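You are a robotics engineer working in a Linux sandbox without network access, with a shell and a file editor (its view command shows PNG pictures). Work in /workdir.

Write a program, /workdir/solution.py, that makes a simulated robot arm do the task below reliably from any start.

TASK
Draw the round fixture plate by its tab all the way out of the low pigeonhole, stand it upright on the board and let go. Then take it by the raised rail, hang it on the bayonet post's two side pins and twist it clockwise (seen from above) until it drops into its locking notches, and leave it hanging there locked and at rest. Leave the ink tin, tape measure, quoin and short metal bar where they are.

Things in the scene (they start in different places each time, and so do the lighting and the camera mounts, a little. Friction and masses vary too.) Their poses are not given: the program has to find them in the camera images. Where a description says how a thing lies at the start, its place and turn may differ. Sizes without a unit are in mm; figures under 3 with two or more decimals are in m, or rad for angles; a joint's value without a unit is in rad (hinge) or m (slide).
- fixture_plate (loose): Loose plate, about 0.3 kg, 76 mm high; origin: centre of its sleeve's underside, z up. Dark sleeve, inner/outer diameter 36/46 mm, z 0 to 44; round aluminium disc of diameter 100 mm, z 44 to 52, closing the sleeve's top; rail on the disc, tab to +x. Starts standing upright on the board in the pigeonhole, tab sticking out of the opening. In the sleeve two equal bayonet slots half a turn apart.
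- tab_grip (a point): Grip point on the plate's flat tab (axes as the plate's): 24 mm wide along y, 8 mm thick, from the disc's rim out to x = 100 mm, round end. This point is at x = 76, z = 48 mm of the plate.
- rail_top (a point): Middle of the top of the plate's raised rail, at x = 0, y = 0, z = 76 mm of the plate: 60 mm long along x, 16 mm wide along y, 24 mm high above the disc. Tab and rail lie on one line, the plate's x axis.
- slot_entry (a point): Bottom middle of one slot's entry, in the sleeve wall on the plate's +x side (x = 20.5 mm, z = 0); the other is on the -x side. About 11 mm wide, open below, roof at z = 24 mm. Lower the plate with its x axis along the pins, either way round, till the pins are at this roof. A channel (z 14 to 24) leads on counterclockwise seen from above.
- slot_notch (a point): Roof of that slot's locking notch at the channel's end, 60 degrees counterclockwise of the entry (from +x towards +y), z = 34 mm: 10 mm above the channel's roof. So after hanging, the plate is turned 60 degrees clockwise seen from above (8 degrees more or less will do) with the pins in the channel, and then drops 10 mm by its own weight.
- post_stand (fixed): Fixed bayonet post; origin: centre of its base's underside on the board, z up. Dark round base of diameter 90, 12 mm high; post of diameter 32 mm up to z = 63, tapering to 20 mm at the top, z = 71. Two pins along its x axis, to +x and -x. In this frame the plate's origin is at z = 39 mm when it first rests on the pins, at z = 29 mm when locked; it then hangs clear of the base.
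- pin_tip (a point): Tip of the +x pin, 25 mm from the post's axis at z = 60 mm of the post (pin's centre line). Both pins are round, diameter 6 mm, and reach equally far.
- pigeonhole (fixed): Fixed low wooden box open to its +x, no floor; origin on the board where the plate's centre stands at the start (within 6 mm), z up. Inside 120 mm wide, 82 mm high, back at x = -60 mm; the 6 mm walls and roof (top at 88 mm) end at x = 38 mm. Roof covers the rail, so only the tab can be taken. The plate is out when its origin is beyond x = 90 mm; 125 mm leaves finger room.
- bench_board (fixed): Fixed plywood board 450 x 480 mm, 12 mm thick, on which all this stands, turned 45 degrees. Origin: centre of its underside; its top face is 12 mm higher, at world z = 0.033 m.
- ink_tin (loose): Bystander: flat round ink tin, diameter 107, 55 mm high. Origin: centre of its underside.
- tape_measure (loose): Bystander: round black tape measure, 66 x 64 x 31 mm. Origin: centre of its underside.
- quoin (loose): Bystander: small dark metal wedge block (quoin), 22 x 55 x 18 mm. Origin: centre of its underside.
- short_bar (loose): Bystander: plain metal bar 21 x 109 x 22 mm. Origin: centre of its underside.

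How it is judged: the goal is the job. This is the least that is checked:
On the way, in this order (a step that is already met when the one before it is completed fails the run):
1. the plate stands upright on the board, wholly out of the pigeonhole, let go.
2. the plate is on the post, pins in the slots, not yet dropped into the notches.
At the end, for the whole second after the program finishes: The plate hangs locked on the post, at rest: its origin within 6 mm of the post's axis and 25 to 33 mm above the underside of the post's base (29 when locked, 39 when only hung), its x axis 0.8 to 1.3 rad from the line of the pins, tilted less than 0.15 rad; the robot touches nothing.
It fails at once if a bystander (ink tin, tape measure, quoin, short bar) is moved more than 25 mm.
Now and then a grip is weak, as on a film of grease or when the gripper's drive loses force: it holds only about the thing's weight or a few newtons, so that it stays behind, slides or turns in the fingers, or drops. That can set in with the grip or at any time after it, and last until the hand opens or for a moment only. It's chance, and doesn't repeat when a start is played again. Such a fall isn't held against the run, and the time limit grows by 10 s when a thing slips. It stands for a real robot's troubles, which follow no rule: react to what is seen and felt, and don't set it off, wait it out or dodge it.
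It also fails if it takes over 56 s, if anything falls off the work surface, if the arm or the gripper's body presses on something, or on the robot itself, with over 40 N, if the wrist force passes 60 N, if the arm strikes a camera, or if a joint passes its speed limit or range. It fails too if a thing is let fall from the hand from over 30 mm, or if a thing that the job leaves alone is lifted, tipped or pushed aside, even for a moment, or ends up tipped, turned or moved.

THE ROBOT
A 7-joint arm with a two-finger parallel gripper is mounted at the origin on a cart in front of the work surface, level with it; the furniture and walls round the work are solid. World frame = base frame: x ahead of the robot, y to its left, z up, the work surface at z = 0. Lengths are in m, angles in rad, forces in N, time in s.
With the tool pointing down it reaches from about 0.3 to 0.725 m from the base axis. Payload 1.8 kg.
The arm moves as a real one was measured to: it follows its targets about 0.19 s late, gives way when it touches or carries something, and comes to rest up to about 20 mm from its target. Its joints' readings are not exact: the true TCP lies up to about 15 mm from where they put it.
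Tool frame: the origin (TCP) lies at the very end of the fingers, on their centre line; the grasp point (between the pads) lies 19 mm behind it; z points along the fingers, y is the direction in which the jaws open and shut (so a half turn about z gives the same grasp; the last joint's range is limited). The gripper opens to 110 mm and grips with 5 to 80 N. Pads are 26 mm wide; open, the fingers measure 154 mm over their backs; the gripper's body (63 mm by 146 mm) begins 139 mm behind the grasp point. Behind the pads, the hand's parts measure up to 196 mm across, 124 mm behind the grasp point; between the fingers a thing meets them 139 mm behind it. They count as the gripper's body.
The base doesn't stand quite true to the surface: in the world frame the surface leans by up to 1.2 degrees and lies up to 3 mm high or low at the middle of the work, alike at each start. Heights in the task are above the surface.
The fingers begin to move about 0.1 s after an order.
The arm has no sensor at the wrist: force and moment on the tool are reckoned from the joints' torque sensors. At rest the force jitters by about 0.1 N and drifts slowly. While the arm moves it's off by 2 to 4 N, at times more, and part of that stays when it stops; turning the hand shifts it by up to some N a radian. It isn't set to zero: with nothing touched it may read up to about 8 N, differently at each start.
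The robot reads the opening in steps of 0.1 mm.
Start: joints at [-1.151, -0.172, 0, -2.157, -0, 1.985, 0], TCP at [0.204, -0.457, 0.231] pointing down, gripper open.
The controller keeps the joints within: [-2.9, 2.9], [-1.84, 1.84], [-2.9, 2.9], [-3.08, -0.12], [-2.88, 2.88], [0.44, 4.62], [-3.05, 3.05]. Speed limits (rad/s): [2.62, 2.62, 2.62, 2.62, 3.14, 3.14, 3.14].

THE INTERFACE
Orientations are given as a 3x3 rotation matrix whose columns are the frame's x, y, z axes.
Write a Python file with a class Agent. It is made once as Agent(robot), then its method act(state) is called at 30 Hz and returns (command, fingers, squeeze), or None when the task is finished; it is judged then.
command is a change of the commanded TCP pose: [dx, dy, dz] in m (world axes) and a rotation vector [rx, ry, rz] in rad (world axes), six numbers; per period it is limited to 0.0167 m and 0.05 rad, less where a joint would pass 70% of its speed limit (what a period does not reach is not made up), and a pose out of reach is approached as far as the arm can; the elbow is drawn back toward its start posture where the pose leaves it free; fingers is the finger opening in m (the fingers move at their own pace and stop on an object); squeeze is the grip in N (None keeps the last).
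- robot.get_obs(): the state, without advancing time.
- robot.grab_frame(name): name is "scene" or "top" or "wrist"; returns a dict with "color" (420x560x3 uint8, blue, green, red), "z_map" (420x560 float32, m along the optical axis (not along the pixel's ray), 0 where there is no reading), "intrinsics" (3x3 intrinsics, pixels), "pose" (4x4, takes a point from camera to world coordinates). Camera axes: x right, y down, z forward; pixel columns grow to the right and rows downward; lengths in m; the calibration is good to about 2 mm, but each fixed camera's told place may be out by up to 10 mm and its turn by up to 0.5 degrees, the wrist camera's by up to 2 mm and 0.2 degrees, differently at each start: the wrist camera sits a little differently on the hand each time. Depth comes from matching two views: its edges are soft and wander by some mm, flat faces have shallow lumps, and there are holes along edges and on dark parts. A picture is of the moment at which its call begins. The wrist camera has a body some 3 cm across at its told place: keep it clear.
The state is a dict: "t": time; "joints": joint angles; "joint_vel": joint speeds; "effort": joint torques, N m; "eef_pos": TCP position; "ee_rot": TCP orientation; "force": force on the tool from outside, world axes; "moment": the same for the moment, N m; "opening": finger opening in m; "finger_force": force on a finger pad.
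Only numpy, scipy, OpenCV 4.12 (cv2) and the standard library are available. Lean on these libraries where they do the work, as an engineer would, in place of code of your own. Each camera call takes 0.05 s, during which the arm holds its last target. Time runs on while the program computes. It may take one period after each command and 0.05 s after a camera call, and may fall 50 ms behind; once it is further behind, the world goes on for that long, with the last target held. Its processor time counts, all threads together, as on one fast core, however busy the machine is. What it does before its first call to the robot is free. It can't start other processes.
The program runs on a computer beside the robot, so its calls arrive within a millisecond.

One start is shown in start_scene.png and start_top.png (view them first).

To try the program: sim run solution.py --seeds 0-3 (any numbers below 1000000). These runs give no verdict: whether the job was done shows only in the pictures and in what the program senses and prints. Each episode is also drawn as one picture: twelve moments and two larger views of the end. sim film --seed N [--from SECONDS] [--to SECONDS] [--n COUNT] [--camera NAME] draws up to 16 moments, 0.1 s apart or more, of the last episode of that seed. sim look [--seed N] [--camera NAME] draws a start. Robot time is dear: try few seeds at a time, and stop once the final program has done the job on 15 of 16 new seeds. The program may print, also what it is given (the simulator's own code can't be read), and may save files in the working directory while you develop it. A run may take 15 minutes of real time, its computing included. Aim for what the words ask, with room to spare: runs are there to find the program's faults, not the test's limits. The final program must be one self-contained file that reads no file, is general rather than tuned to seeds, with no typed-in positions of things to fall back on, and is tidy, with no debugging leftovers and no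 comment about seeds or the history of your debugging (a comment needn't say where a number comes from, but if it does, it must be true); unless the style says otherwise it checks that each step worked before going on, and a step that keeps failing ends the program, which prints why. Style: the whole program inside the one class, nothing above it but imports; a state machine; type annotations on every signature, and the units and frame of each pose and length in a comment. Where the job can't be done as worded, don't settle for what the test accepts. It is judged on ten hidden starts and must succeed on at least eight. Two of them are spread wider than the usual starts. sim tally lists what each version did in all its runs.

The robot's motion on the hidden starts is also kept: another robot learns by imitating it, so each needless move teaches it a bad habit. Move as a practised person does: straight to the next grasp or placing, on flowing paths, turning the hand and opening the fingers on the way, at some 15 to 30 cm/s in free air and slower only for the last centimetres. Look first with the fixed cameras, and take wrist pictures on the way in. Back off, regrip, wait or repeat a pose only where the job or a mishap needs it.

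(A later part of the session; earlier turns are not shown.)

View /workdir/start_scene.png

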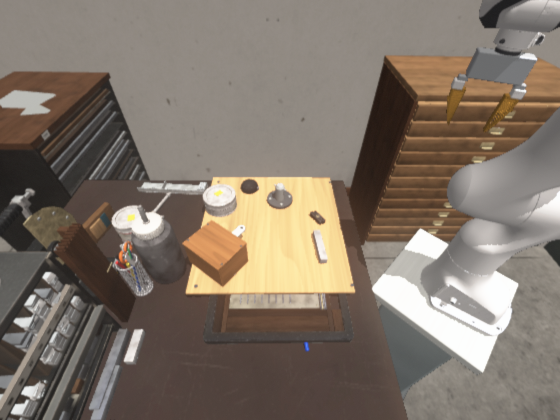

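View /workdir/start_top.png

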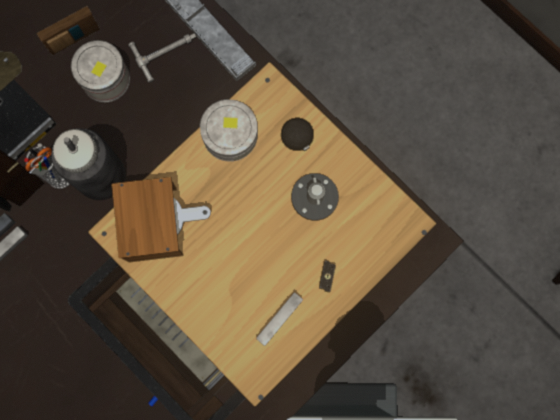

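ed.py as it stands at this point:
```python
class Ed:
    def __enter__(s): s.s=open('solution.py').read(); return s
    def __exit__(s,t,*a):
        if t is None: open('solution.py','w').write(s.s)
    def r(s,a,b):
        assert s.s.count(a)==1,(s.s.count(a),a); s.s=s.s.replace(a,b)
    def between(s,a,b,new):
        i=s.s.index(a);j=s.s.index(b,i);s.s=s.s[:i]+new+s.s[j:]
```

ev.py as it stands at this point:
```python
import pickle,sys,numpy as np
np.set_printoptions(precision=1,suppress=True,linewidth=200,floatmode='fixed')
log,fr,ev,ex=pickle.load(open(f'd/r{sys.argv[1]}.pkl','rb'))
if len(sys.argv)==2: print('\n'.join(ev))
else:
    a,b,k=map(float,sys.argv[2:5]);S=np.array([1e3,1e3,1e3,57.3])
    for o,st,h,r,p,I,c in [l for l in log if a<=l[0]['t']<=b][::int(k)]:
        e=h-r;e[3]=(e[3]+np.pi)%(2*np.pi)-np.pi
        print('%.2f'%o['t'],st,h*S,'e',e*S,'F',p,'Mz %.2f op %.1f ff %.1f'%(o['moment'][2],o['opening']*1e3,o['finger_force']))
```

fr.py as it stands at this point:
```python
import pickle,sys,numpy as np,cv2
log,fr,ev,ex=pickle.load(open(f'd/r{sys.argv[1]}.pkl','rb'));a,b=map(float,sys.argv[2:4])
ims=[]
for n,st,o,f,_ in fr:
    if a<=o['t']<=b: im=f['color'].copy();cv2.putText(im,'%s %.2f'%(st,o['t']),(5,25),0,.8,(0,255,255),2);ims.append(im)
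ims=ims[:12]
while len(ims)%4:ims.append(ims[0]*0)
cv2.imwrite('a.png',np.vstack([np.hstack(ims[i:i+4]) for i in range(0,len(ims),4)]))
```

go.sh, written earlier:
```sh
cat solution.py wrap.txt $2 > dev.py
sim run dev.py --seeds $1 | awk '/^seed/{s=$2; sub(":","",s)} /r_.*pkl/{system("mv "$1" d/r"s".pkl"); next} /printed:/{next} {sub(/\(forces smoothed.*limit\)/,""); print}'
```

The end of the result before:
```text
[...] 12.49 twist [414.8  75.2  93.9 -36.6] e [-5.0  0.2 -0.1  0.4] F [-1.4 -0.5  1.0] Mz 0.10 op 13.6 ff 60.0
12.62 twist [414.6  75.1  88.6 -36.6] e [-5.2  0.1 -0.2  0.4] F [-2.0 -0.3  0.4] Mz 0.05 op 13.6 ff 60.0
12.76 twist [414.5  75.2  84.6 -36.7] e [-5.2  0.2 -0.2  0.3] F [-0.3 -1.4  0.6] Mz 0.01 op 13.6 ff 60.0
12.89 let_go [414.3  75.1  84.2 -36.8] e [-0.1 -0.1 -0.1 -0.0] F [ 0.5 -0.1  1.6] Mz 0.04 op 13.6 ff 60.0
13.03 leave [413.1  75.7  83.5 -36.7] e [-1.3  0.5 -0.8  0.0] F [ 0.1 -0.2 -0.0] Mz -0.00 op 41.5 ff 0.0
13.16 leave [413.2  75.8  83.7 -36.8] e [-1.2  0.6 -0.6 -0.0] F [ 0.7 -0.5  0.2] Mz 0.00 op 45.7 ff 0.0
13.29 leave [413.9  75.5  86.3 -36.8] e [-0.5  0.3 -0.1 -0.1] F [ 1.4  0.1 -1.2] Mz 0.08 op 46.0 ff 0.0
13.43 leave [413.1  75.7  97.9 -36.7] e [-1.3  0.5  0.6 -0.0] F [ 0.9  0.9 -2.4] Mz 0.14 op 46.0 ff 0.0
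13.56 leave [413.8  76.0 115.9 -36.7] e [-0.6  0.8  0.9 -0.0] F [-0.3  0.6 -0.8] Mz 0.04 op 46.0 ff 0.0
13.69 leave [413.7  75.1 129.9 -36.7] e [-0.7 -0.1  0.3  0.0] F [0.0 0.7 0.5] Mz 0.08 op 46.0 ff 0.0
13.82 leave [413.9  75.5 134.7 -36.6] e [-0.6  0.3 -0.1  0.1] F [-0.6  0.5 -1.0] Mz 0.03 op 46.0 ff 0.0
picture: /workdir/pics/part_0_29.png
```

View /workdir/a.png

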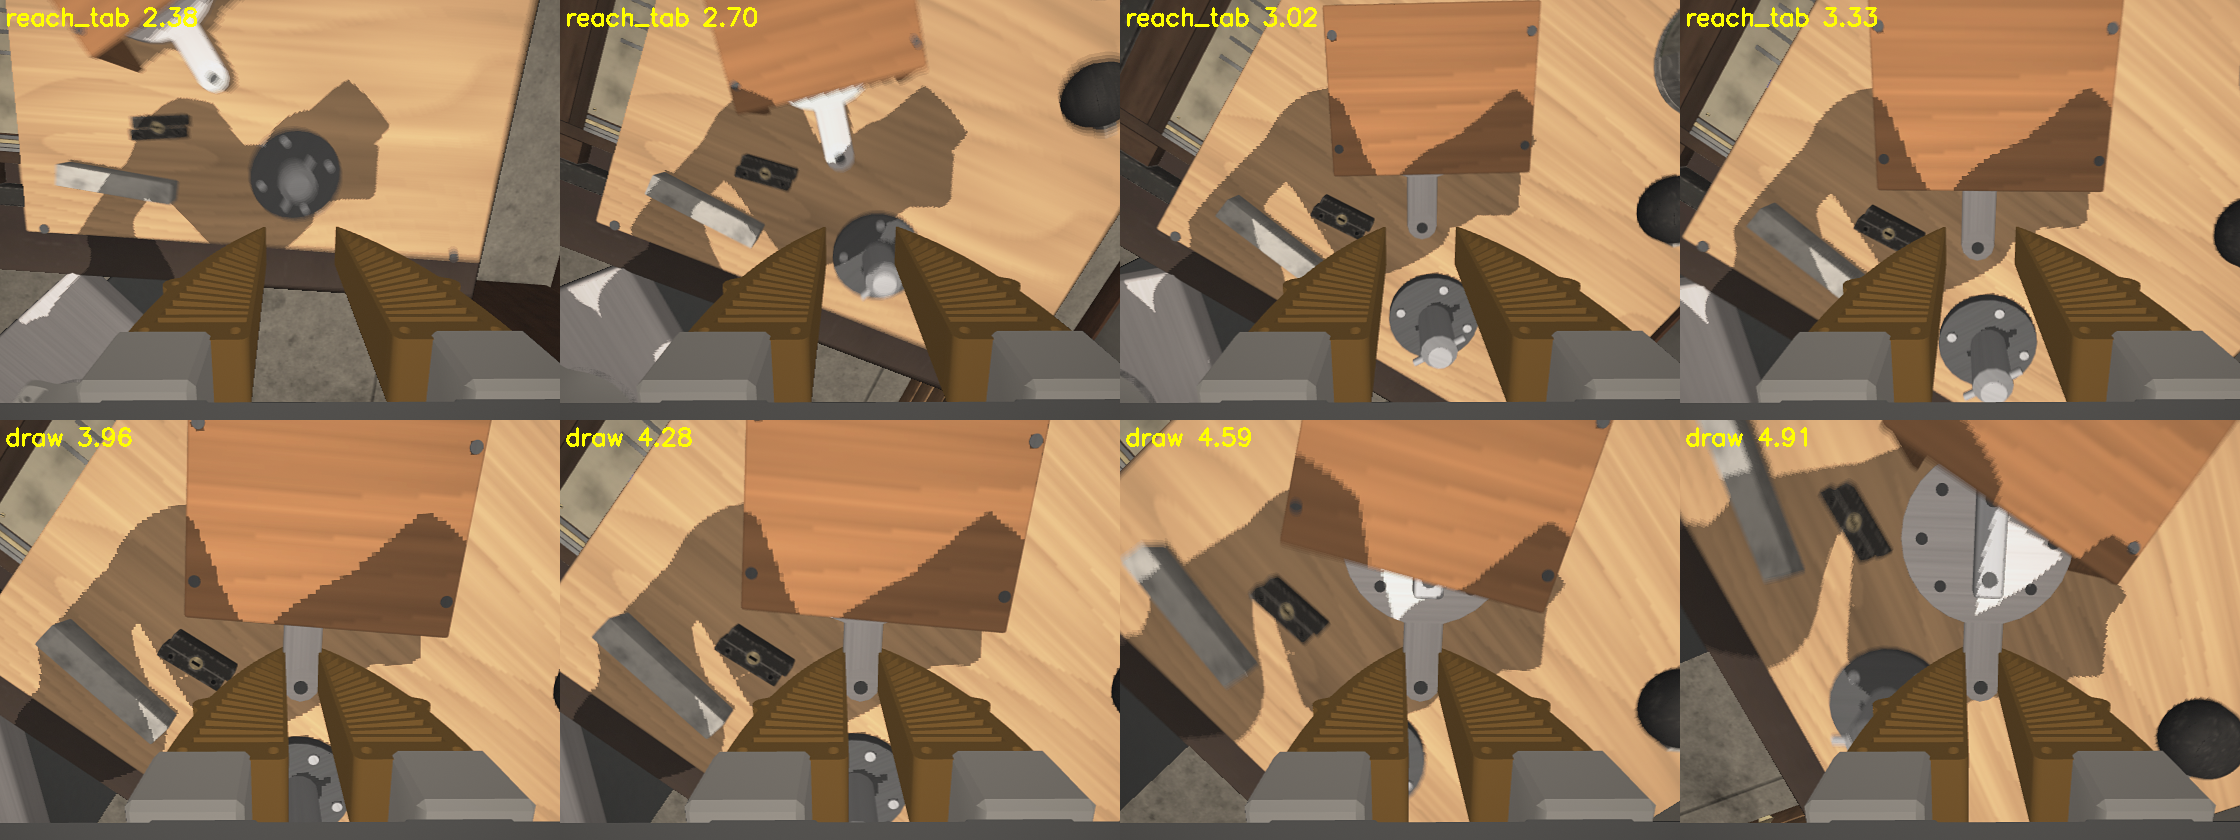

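```bash
cd /workdir; python3 - <<'E'
from ed import Ed
with Ed() as e:
    e.r("""            if plate is not None:
                self.plate = plate - shift
""","""            if plate is not None:
                tab = self.compose(plate - shift, self.TAB_GRIP)
                if self.local(box, view.eye)[0] < self.ROOF_FRONT:
                    # From here the roof hides the disc, and the tab alone gives a poor direction.
                    tab[3] = self.plate[3] + self.TAB_GRIP[3]
                self.plate = self.compose(tab, self.relative(self.TAB_GRIP, np.zeros(4)))
""")
    e.r("if self.distance(self.plate, self.post) < 0.07:","if self.distance(self.plate, self.post) < 0.03:")
E
cat > chk.py <<'E'
import pickle,sys,numpy as np,cv2
from scipy import ndimage
for sd in sys.argv[1:]:
    log,fr,ev,ex=pickle.load(open(f'd/r{sd}.pkl','rb'))
    if not ex: continue
    p=ndimage.gaussian_filter1d(np.sqrt(ex['pin_votes']).reshape(2,180).sum(0),5,mode='wrap');b=ndimage.gaussian_filter1d(ex['bolt_votes'].reshape(4,90).sum(0),4,mode='wrap')
    a=p.argmax();tw=[l for l in log if l[1]=='twist']
    print(sd,'pin %.1f other %.1f bolt %.1f diff %d'%(p.max(),np.roll(p,-a)[30:150].max(),b.max(),(b.argmax()+45-a+45)%90-45),'sliver',[e.split()[3]!='None' for e in ev if 'hang post' in e],
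      'slide %.1f'%(np.linalg.norm((tw[0][2]-tw[0][3])[:2])*1e3) if tw else '', 'postviews',sum('reach_tab post [' in e for e in ev),'minff',[round(min([l[0]['finger_force'] for l in log if l[1]==s][12:] or [-1])) for s in('draw','carry','hang','twist')])
E
python3 chk.py 22 23 24 25 0 14 29 20 1 2 3; bash go.sh 100-107 | grep -v drawn; python3 chk.py {100..107}
```

View /workdir/pics/part_0_29.png

```text
22 pin 3.6 other 1.4 bolt 14.3 diff 1 sliver [True] slide 0.7 postviews 5 minff [60, 60, 60, 60]
23 pin 3.1 other 0.9 bolt 14.1 diff 2 sliver [True] slide 0.5 postviews 5 minff [60, 60, 60, 60]
24 pin 2.5 other 0.9 bolt 10.7 diff -1 sliver [True] slide 1.5 postviews 5 minff [60, 60, 60, 60]
25 pin 2.6 other 0.6 bolt 10.5 diff 0 sliver [True] slide 0.9 postviews 5 minff [60, 60, 60, 60]
0 pin 3.3 other 1.3 bolt 14.4 diff -1 sliver [True] slide 0.9 postviews 6 minff [60, 60, 60, 60]
14 pin 2.4 other 0.6 bolt 7.4 diff 0 sliver [True] slide 1.4 postviews 4 minff [60, 60, 60, 60]
29 pin 2.2 other 1.0 bolt 5.1 diff 1 sliver [False] slide 4.9 postviews 2 minff [60, 60, 60, 60]
20 pin 3.1 other 0.8 bolt 10.6 diff 0 sliver [True] slide 1.0 postviews 6 minff [60, 60, 60, 60]
1 pin 2.1 other 1.8 bolt 4.8 diff 3 sliver [] slide 3.0 postviews 4 minff [60, 60, 60, 60]
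2 pin 2.6 other 1.0 bolt 8.7 diff 0 sliver [] slide 1.7 postviews 5 minff [60, 60, 60, 60]
3 pin 3.1 other 1.2 bolt 11.8 diff 0 sliver [] slide 0.4 postviews 5 minff [60, 60, 60, 60]
seed 100: ran (15.63 s)
  peaks : {'wrist_N': 4.67, 'joint_speed': 0.4}
    Done: the plate hangs locked on the post.
     reach_tab@0.0 draw@4.1 release@5.8 reach_rail@6.0 carry@7.4 hang@10.3 twist@11.3 let_go@13.2 leave@13.4 done@14.3
    final rel post [-0.8 -8.1 28.8 -58.2] tilt 0.130
seed 101: ran (14.92 s)
  peaks : {'wrist_N': 5.77, 'joint_speed': 0.4}
    Done: the plate hangs locked on the post.
     reach_tab@0.0 draw@4.2 release@5.9 reach_rail@6.0 carry@7.5 hang@9.6 twist@10.6 let_go@12.5 leave@12.7 done@13.6
    final rel post [-0.1 -7.1 28.7 -57.5] tilt 0.124
seed 102: ran (14.63 s)
  peaks : {'wrist_N': 4.84, 'joint_speed': 0.43}
    Done: the plate hangs locked on the post.
     reach_tab@0.0 draw@3.8 release@5.4 reach_rail@5.6 carry@7.0 hang@9.3 twist@10.3 let_go@12.2 leave@12.4 done@13.3
    final rel post [0.4 -5.5 28.7 -57.9] tilt 0.129
seed 103: ran (14.86 s, 0.06 s of it while the program computed)
  peaks : {'wrist_N': 4.12, 'joint_speed': 0.41}
    Done: the plate hangs locked on the post.
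     reach_tab@0.0 draw@4.0 release@5.7 reach_rail@5.9 carry@7.3 hang@9.5 twist@10.5 let_go@12.4 leave@12.6 done@13.5
    final rel post [-0.1 -8.4 28.4 -58.5] tilt 0.132
seed 104: ran (15.1 s)
  peaks : {'wrist_N': 5.25, 'joint_speed': 0.4}
    Done: the plate hangs locked on the post.
     reach_tab@0.0 draw@4.2 release@6.0 reach_rail@6.1 carry@7.5 hang@9.8 twist@10.8 let_go@12.7 leave@12.8 done@13.8
    final rel post [0.2 -0.8 28.7 -58.6] tilt 0.016
seed 105: ran (15.7 s, 0.08 s of it while the program computed)
  peaks : {'wrist_N': 4.68, 'joint_speed': 0.4}
    0.2 s, survey: pigeonhole or post not found
    0.3 s, survey: pigeonhole or post not found
    0.5 s, survey: pigeonhole or post not found
    0.7 s, survey: pigeonhole or post not found
    Done: the plate hangs locked on the post.
     survey@0.0 reach_tab@0.7 draw@4.8 release@6.5 reach_rail@6.7 carry@8.2 hang@10.3 twist@11.3 let_go@13.2 leave@13.4 done@14.3
    final rel post [1.6 -7.0 28.4 -56.8] tilt 0.127
seed 106: ran (7.95 s)
  peaks : {'wrist_N': 1.85, 'joint_speed': 0.23}
    4.5 s, draw: the grip on the tab gave way or the plate jammed
    6.7 s, recover: the plate is out of sight or has fallen over
    Giving up: the plate is out of sight or has fallen over.
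     reach_tab@0.0 draw@4.0 recover@4.5 failed@6.7
    final rel post [261.5 -120.6 -0.4 161.0] tilt 0.008
seed 107: ran (14.52 s)
  peaks : {'wrist_N': 4.6, 'joint_speed': 0.4}
    Done: the plate hangs locked on the post.
     reach_tab@0.0 draw@4.0 release@5.6 reach_rail@5.8 carry@7.2 hang@9.2 twist@10.2 let_go@12.1 leave@12.3 done@13.2
    final rel post [0.1 -5.7 28.5 -57.0] tilt 0.129
8 run
100 pin 2.5 other 1.7 bolt 9.7 diff 2 sliver [True] slide 0.4 postviews 5 minff [60, 60, 60, 60]
101 pin 2.6 other 1.3 bolt 11.6 diff 0 sliver [True] slide 0.6 postviews 4 minff [60, 60, 60, 60]
102 pin 3.3 other 1.8 bolt 12.6 diff 0 sliver [True] slide 0.9 postviews 5 minff [60, 60, 60, 60]
103 pin 2.1 other 1.3 bolt 8.6 diff 1 sliver [True] slide 0.0 postviews 4 minff [60, 60, 60, 60]
104 pin 2.5 other 1.6 bolt 8.5 diff 1 sliver [True] slide 1.3 postviews 5 minff [60, 60, 60, 60]
105 pin 1.9 other 0.7 bolt 3.2 diff 0 sliver [True] slide 1.1 postviews 2 minff [60, 60, 60, 60]
106 pin 3.0 other 1.1 bolt 9.8 diff 0 sliver []  postviews 5 minff [-1, -1, -1, -1]
107 pin 3.4 other 1.9 bolt 14.3 diff 1 sliver [True] slide 0.7 postviews 6 minff [60, 60, 60, 60]
```

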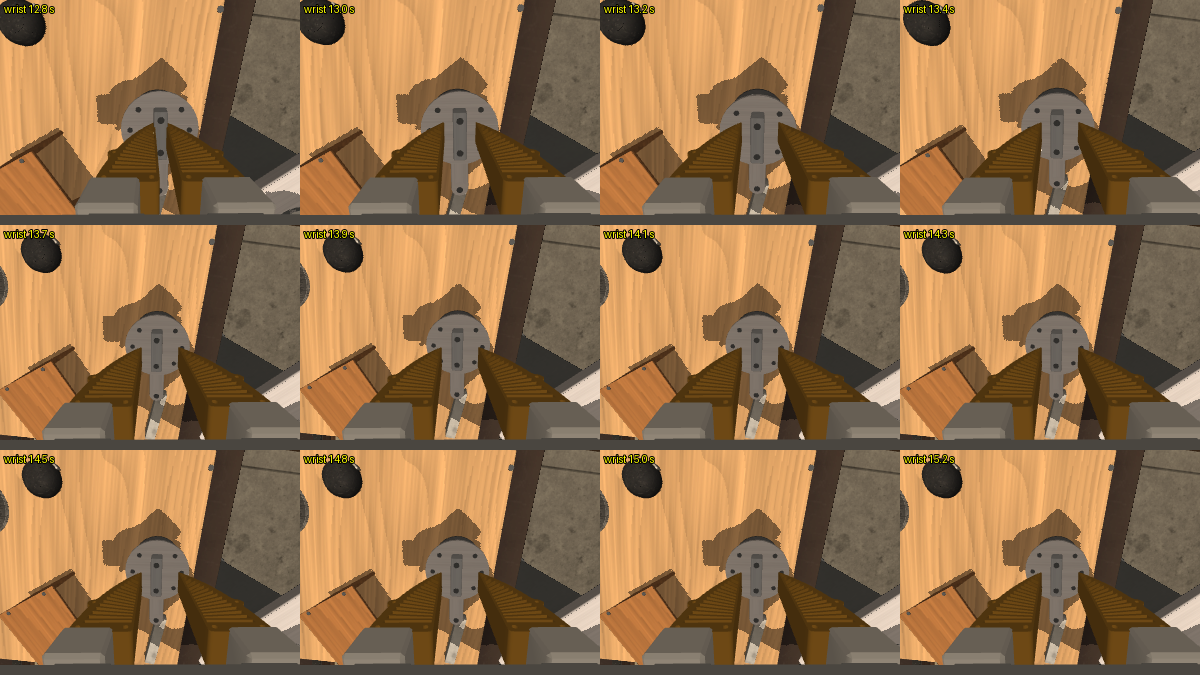

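```bash
cd /workdir; cp d/r106.pkl d/r9106.pkl; cp d/r105.pkl d/r9105.pkl; cp d/r104.pkl d/r9104.pkl; python3 ev.py 106 | tail -n +10 | head -40; python3 ev.py 106 3.9 4.9 1; python3 ev.py 104 12 14 2; python3 fr.py 105 0 3.5; cp a.png b.png; python3 fr.py 106 3.4 7; sim film --seed 104 --from 12.7 --to 15.1 --n 12 --camera wrist
```

View /workdir/a.png

View /workdir/b.png

```text
3.02 reach_tab post [429.0 71.1 0.0 0.0] hand [460.2 218.9 116.4 77.4] board [14.2 -6.8 21.8 34.4  0.5]
3.02 reach_tab box [469.5 361.1 0.0 -90.2] plate [473.1 353.4 0.0 -91.5]
3.33 reach_tab post [434.9 64.1 0.0 0.0] hand [472.7 266.5 102.5 87.5] board [10.6  0.9 20.8 36.1  2.7]
3.33 reach_tab box [475.1 354.9 0.0 -90.0] plate [470.6 349.6 0.0 -92.1]
3.65 reach_tab post None hand [467.3 272.1 68.0 87.7] board [12.6  2.4 20.4 35.9  4.9]
3.65 reach_tab box [472.3 355.0 0.0 -90.1] plate [471.1 349.3 0.0 -92.1]
4.03 draw ENTER hand [469.4 272.4 37.8 87.8] grip [0.0 0.0 0.0 0.0]
4.07 draw plan [ 0.043 -0.001 -0.032  0.081 -0.001 -0.032  0.12   0.    -0.032  0.
  0.5  ] 0.00s
4.27 draw plate None tilt 0.000 guess [470.6 349.2 -0.4 -91.9]
4.27 draw box [472.0 354.5 0.0 -90.0] plate [470.6 349.2 -0.4 -91.9]
4.45 recover ENTER hand [469.1 272.0 36.6 88.0] grip [76.0 0.0 37.0 180.0]
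4.65 recover plate None tilt 0.000 guess [471.8 347.9 -0.4 -92.0]
4.65 recover plate None tilt 0.000 guess [471.8 347.9 -0.0 -92.0]
4.65 recover plate None tilt 0.000 guess [432.9 62.6 39.0 -92.0]
4.65 recover plate None tilt 0.000 guess [432.9 62.6 71.0 -92.0]
4.65 recover plate [472.4 348.3 -0.4 -91.5] tilt 0.005 guess [472.5 367.9 -0.4 -92.0]
4.65 recover plate None tilt 0.005 guess [472.4 348.3 -0.4 -91.5]
4.65 recover plate [472.7 348.7 0.8 -91.9] tilt 0.021 guess [473.2 387.9 -0.4 -92.0]
4.65 recover plate None tilt 0.021 guess [472.7 348.7 0.8 -91.9]
4.65 recover plate None tilt 0.021 guess [473.9 407.9 -0.4 -92.0]
4.73 recover plate None tilt 0.021 guess [471.8 347.9 -0.4 -92.0]
4.73 recover plate None tilt 0.021 guess [471.8 347.9 -0.0 -92.0]
4.73 recover plate None tilt 0.021 guess [432.9 62.6 39.0 -92.0]
4.73 recover plate None tilt 0.021 guess [432.9 62.6 71.0 -92.0]
4.73 recover plate [472.1 348.8 -0.4 -91.4] tilt 0.007 guess [472.5 367.9 -0.4 -92.0]
4.73 recover plate None tilt 0.007 guess [472.1 348.8 -0.4 -91.4]
4.73 recover plate [472.6 349.0 1.0 -91.9] tilt 0.025 guess [473.2 387.9 -0.4 -92.0]
4.73 recover plate None tilt 0.025 guess [472.6 349.0 1.0 -91.9]
4.73 recover plate None tilt 0.025 guess [473.9 407.9 -0.4 -92.0]
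4.82 recover plate None tilt 0.025 guess [471.8 347.9 -0.4 -92.0]
4.82 recover plate None tilt 0.025 guess [471.8 347.9 -0.0 -92.0]
4.82 recover plate None tilt 0.025 guess [432.9 62.6 39.0 -92.0]
4.82 recover plate None tilt 0.025 guess [432.9 62.6 71.0 -92.0]
4.82 recover plate [472.2 348.7 0.1 -91.1] tilt 0.010 guess [472.5 367.9 -0.4 -92.0]
4.82 recover plate None tilt 0.010 guess [472.2 348.7 0.1 -91.1]
4.82 recover plate [472.7 348.6 -0.1 -91.9] tilt 0.008 guess [473.2 387.9 -0.4 -92.0]
4.82 recover plate None tilt 0.008 guess [472.7 348.6 -0.1 -91.9]
4.82 recover plate None tilt 0.008 guess [473.9 407.9 -0.4 -92.0]
4.90 recover plate None tilt 0.008 guess [471.8 347.9 -0.4 -92.0]
3.90 reach_tab [468.9 271.3  42.5  87.8] e [-0.1 -0.6 -0.5 -0.2] F [-0.5 -5.1 -0.2] Mz -0.14 op 46.0 ff 0.0
3.93 reach_tab [469.2 271.6  40.9  87.8] e [ 0.2 -0.3 -0.2 -0.1] F [-1.4 -4.5 -0.7] Mz -0.24 op 46.0 ff 0.0
3.97 reach_tab [469.4 272.0  39.6  87.8] e [ 0.4 -0.0 -0.0 -0.1] F [-1.3 -4.3 -0.6] Mz -0.21 op 46.0 ff 0.0
4.00 reach_tab [469.5 272.2  38.5  87.8] e [ 0.6  0.1  0.1 -0.1] F [-0.3 -5.2 -1.3] Mz -0.12 op 46.0 ff 0.0
4.03 draw [469.4 272.4  37.8  87.8] e [ 0.7  0.0  0.1 -0.1] F [0.0 0.0 0.0] Mz -0.12 op 46.0 ff 0.0
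4.07 draw [469.2 272.4  37.4  87.8] e [ 0.6 -0.2  0.1 -0.1] F [-0.1 -0.4  0.0] Mz -0.09 op 46.0 ff 0.0
4.10 draw [468.9 272.4  37.1  87.9] e [ 0.4 -0.4  0.0 -0.1] F [-0.3 -0.3  0.3] Mz -0.07 op 46.0 ff 0.0
4.13 draw [468.7 272.6  37.0  87.9] e [ 0.3 -0.5  0.0 -0.0] F [-0.3  0.4  0.4] Mz -0.08 op 46.0 ff 0.0
4.17 draw [468.5 272.8  36.9  88.0] e [ 0.3 -0.4 -0.1  0.0] F [0.1 0.5 1.3] Mz -0.08 op 41.2 ff 0.0
4.20 draw [468.3 273.0  36.8  88.0] e [ 0.2 -0.3 -0.2  0.1] F [-0.3  0.5  1.2] Mz -0.10 op 31.8 ff 0.0
4.23 draw [468.2 273.1  36.7  88.0] e [ 0.0 -0.3 -0.3  0.1] F [-0.2  1.5  3.3] Mz 0.27 op 21.0 ff 63.3
4.32 draw [469.1 272.0  36.6  88.1] e [-0.1 -0.3 -0.5  0.1] F [-0.6  1.1  2.8] Mz -0.16 op 21.0 ff 59.8
4.35 draw [469.1 271.9  36.6  88.1] e [-0.0 -0.4 -0.6  0.1] F [-0.5  1.1  3.1] Mz -0.11 op 21.0 ff 59.8
4.38 draw [469.2 271.8  36.5  88.1] e [ 0.0 -0.5 -0.6  0.1] F [-0.7  1.1  3.2] Mz -0.09 op 21.0 ff 59.8
4.42 draw [469.2 271.9  36.6  88.0] e [ 0.0 -0.5 -0.6  0.1] F [-1.1  0.2  2.6] Mz -0.10 op 18.5 ff 60.3
4.45 recover [469.1 272.0  36.6  88.0] e [0.0 0.0 0.0 0.0] F [0.0 0.0 0.0] Mz -0.04 op 17.9 ff 60.0
4.48 recover [469.0 272.0  36.6  87.9] e [-0.1  0.0  0.1 -0.1] F [ 0.2  0.7 -0.4] Mz -0.04 op 17.9 ff 60.0
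4.52 recover [468.9 271.8  36.7  87.9] e [-0.2 -0.1  0.1 -0.1] F [ 0.4  1.1 -1.1] Mz -0.06 op 17.8 ff 60.0
4.55 recover [468.9 271.4  36.7  87.9] e [-0.2 -0.5  0.2 -0.1] F [ 0.0  0.9 -0.9] Mz -0.05 op 17.8 ff 60.0
4.58 recover [469.1 271.0  36.7  87.9] e [ 0.0 -1.0  0.1 -0.1] F [ 0.1  0.6 -1.0] Mz -0.13 op 22.8 ff 2.8
4.62 recover [469.3 270.6  36.6  87.8] e [ 0.2 -1.3  0.0 -0.1] F [-0.1  0.2 -1.6] Mz -0.14 op 32.1 ff 0.0
4.70 recover [469.3 270.5  36.4  87.9] e [ 0.2 -1.5 -0.2 -0.1] F [ 0.2 -0.5 -1.4] Mz -0.11 op 43.5 ff 0.0
4.78 recover [468.6 271.4  36.1  88.0] e [-0.5 -0.5 -0.3  0.0] F [-0.7  0.3 -1.3] Mz -0.20 op 45.6 ff 0.0
4.87 recover [468.2 272.3  36.0  88.1] e [-0.9  0.3 -0.4  0.2] F [-1.0  0.1 -0.5] Mz -0.22 op 45.9 ff 0.0
12.02 twist [508.5  36.1  95.9 -46.9] e [0.8 3.0 0.4 0.4] F [-0.0 -0.7 -0.2] Mz 0.14 op 13.6 ff 60.0
12.08 twist [508.5  36.2  95.9 -49.1] e [0.8 3.1 0.4 0.5] F [-0.4 -0.3  0.1] Mz 0.16 op 13.6 ff 60.0
12.15 twist [508.5  36.4  95.9 -50.4] e [0.8 3.2 0.4 0.6] F [ 0.6  0.2 -0.1] Mz 0.05 op 13.6 ff 60.0
12.22 twist [508.5  36.4  95.9 -51.2] e [0.8 3.2 0.4 0.5] F [ 0.5 -0.3 -0.6] Mz 0.09 op 13.6 ff 60.0
12.28 twist [508.5  36.3  95.7 -51.6] e [0.7 3.1 0.4 0.4] F [ 0.6 -0.7  0.0] Mz 0.13 op 13.6 ff 60.0
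12.35 twist [508.9  36.1  94.6 -51.7] e [1.2 3.0 0.4 0.3] F [ 1.2 -1.0  1.4] Mz 0.16 op 13.6 ff 60.0
12.42 twist [508.9  36.3  92.1 -51.7] e [1.1 3.1 0.2 0.3] F [-0.2 -0.4  1.9] Mz 0.15 op 13.6 ff 60.0
12.48 twist [508.7  36.5  88.8 -51.7] e [ 1.0  3.3 -0.2  0.3] F [0.4 0.5 0.6] Mz 0.04 op 13.6 ff 60.0
12.55 twist [508.8  36.5  86.0 -51.7] e [ 1.1  3.4 -0.5  0.3] F [0.4 1.0 0.4] Mz -0.01 op 13.6 ff 60.0
12.62 twist [508.7  36.6  84.4 -51.7] e [ 1.0  3.5 -0.5  0.3] F [0.9 1.5 0.4] Mz -0.04 op 13.6 ff 60.0
12.68 let_go [508.6  36.7  84.2 -51.7] e [-0.0  0.0 -0.0 -0.0] F [-0.3  0.0  0.4] Mz -0.04 op 13.6 ff 60.0
12.75 let_go [508.6  36.7  84.1 -51.7] e [-0.0  0.1 -0.0 -0.0] F [ 0.0 -0.4  0.8] Mz -0.04 op 13.6 ff 60.0
12.82 let_go [508.5  37.0  84.0 -51.7] e [-0.2  0.4 -0.1  0.0] F [ 0.3 -1.1  4.2] Mz -0.05 op 27.8 ff 0.0
12.88 leave [508.4  37.3  84.0 -51.7] e [-0.2  0.6 -0.1  0.1] F [-0.2  0.0 -0.1] Mz -0.03 op 41.5 ff 0.0
12.95 leave [508.4  37.3  84.0 -51.7] e [-0.2  0.6 -0.1  0.0] F [ 0.0  0.2 -0.3] Mz -0.04 op 44.9 ff 0.0
13.02 leave [508.5  37.0  84.0 -51.7] e [-0.2  0.3 -0.1  0.0] F [ 0.1  0.1 -0.4] Mz -0.04 op 45.7 ff 0.0
13.08 leave [508.6  36.7  84.2 -51.7] e [-0.0  0.1 -0.3 -0.0] F [ 0.2 -0.1 -0.5] Mz -0.05 op 45.9 ff 0.0
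13.15 leave [508.7  36.7  85.5 -51.7] e [ 0.1  0.1 -0.7 -0.0] F [ 0.3 -0.1 -2.0] Mz -0.04 op 46.0 ff 0.0
13.22 leave [508.6  37.0  89.5 -51.7] e [-0.0  0.3 -0.9  0.0] F [ 0.3 -0.5 -2.5] Mz 0.03 op 46.0 ff 0.0
13.28 leave [508.9  37.3  96.5 -51.7] e [ 0.3  0.6 -0.7  0.0] F [-0.4 -0.5 -1.9] Mz 0.03 op 46.0 ff 0.0
13.35 leave [509.5  37.4 105.4 -51.7] e [ 0.9  0.7 -0.3  0.1] F [-0.6 -0.0 -1.0] Mz -0.00 op 46.0 ff 0.0
13.42 leave [509.8  37.3 114.8 -51.7] e [ 1.2  0.6 -0.1  0.0] F [-0.7 -1.5 -0.9] Mz 0.13 op 46.0 ff 0.0
13.48 leave [509.5  37.0 123.1 -51.7] e [ 0.9  0.3 -0.2  0.0] F [-0.5 -1.4 -0.6] Mz 0.10 op 46.0 ff 0.0
13.55 leave [509.0  36.9 129.4 -51.7] e [ 0.4  0.2 -0.2 -0.0] F [-0.1 -0.4  0.9] Mz -0.00 op 46.0 ff 0.0
13.62 leave [508.7  36.9 133.3 -51.7] e [ 0.1  0.2 -0.0  0.0] F [-0.8 -1.1 -0.4] Mz 0.09 op 46.0 ff 0.0
13.68 leave [508.7  37.1 135.0 -51.7] e [0.1 0.4 0.2 0.0] F [-1.2 -0.8 -0.5] Mz 0.07 op 46.0 ff 0.0
13.75 done [508.4  37.2 135.1 -51.7] e [-0.2  0.5  0.1  0.0] F [-0.7 -0.6 -1.7] Mz 0.06 op 46.0 ff 0.0
picture: /workdir/pics/part_1_104.png
```

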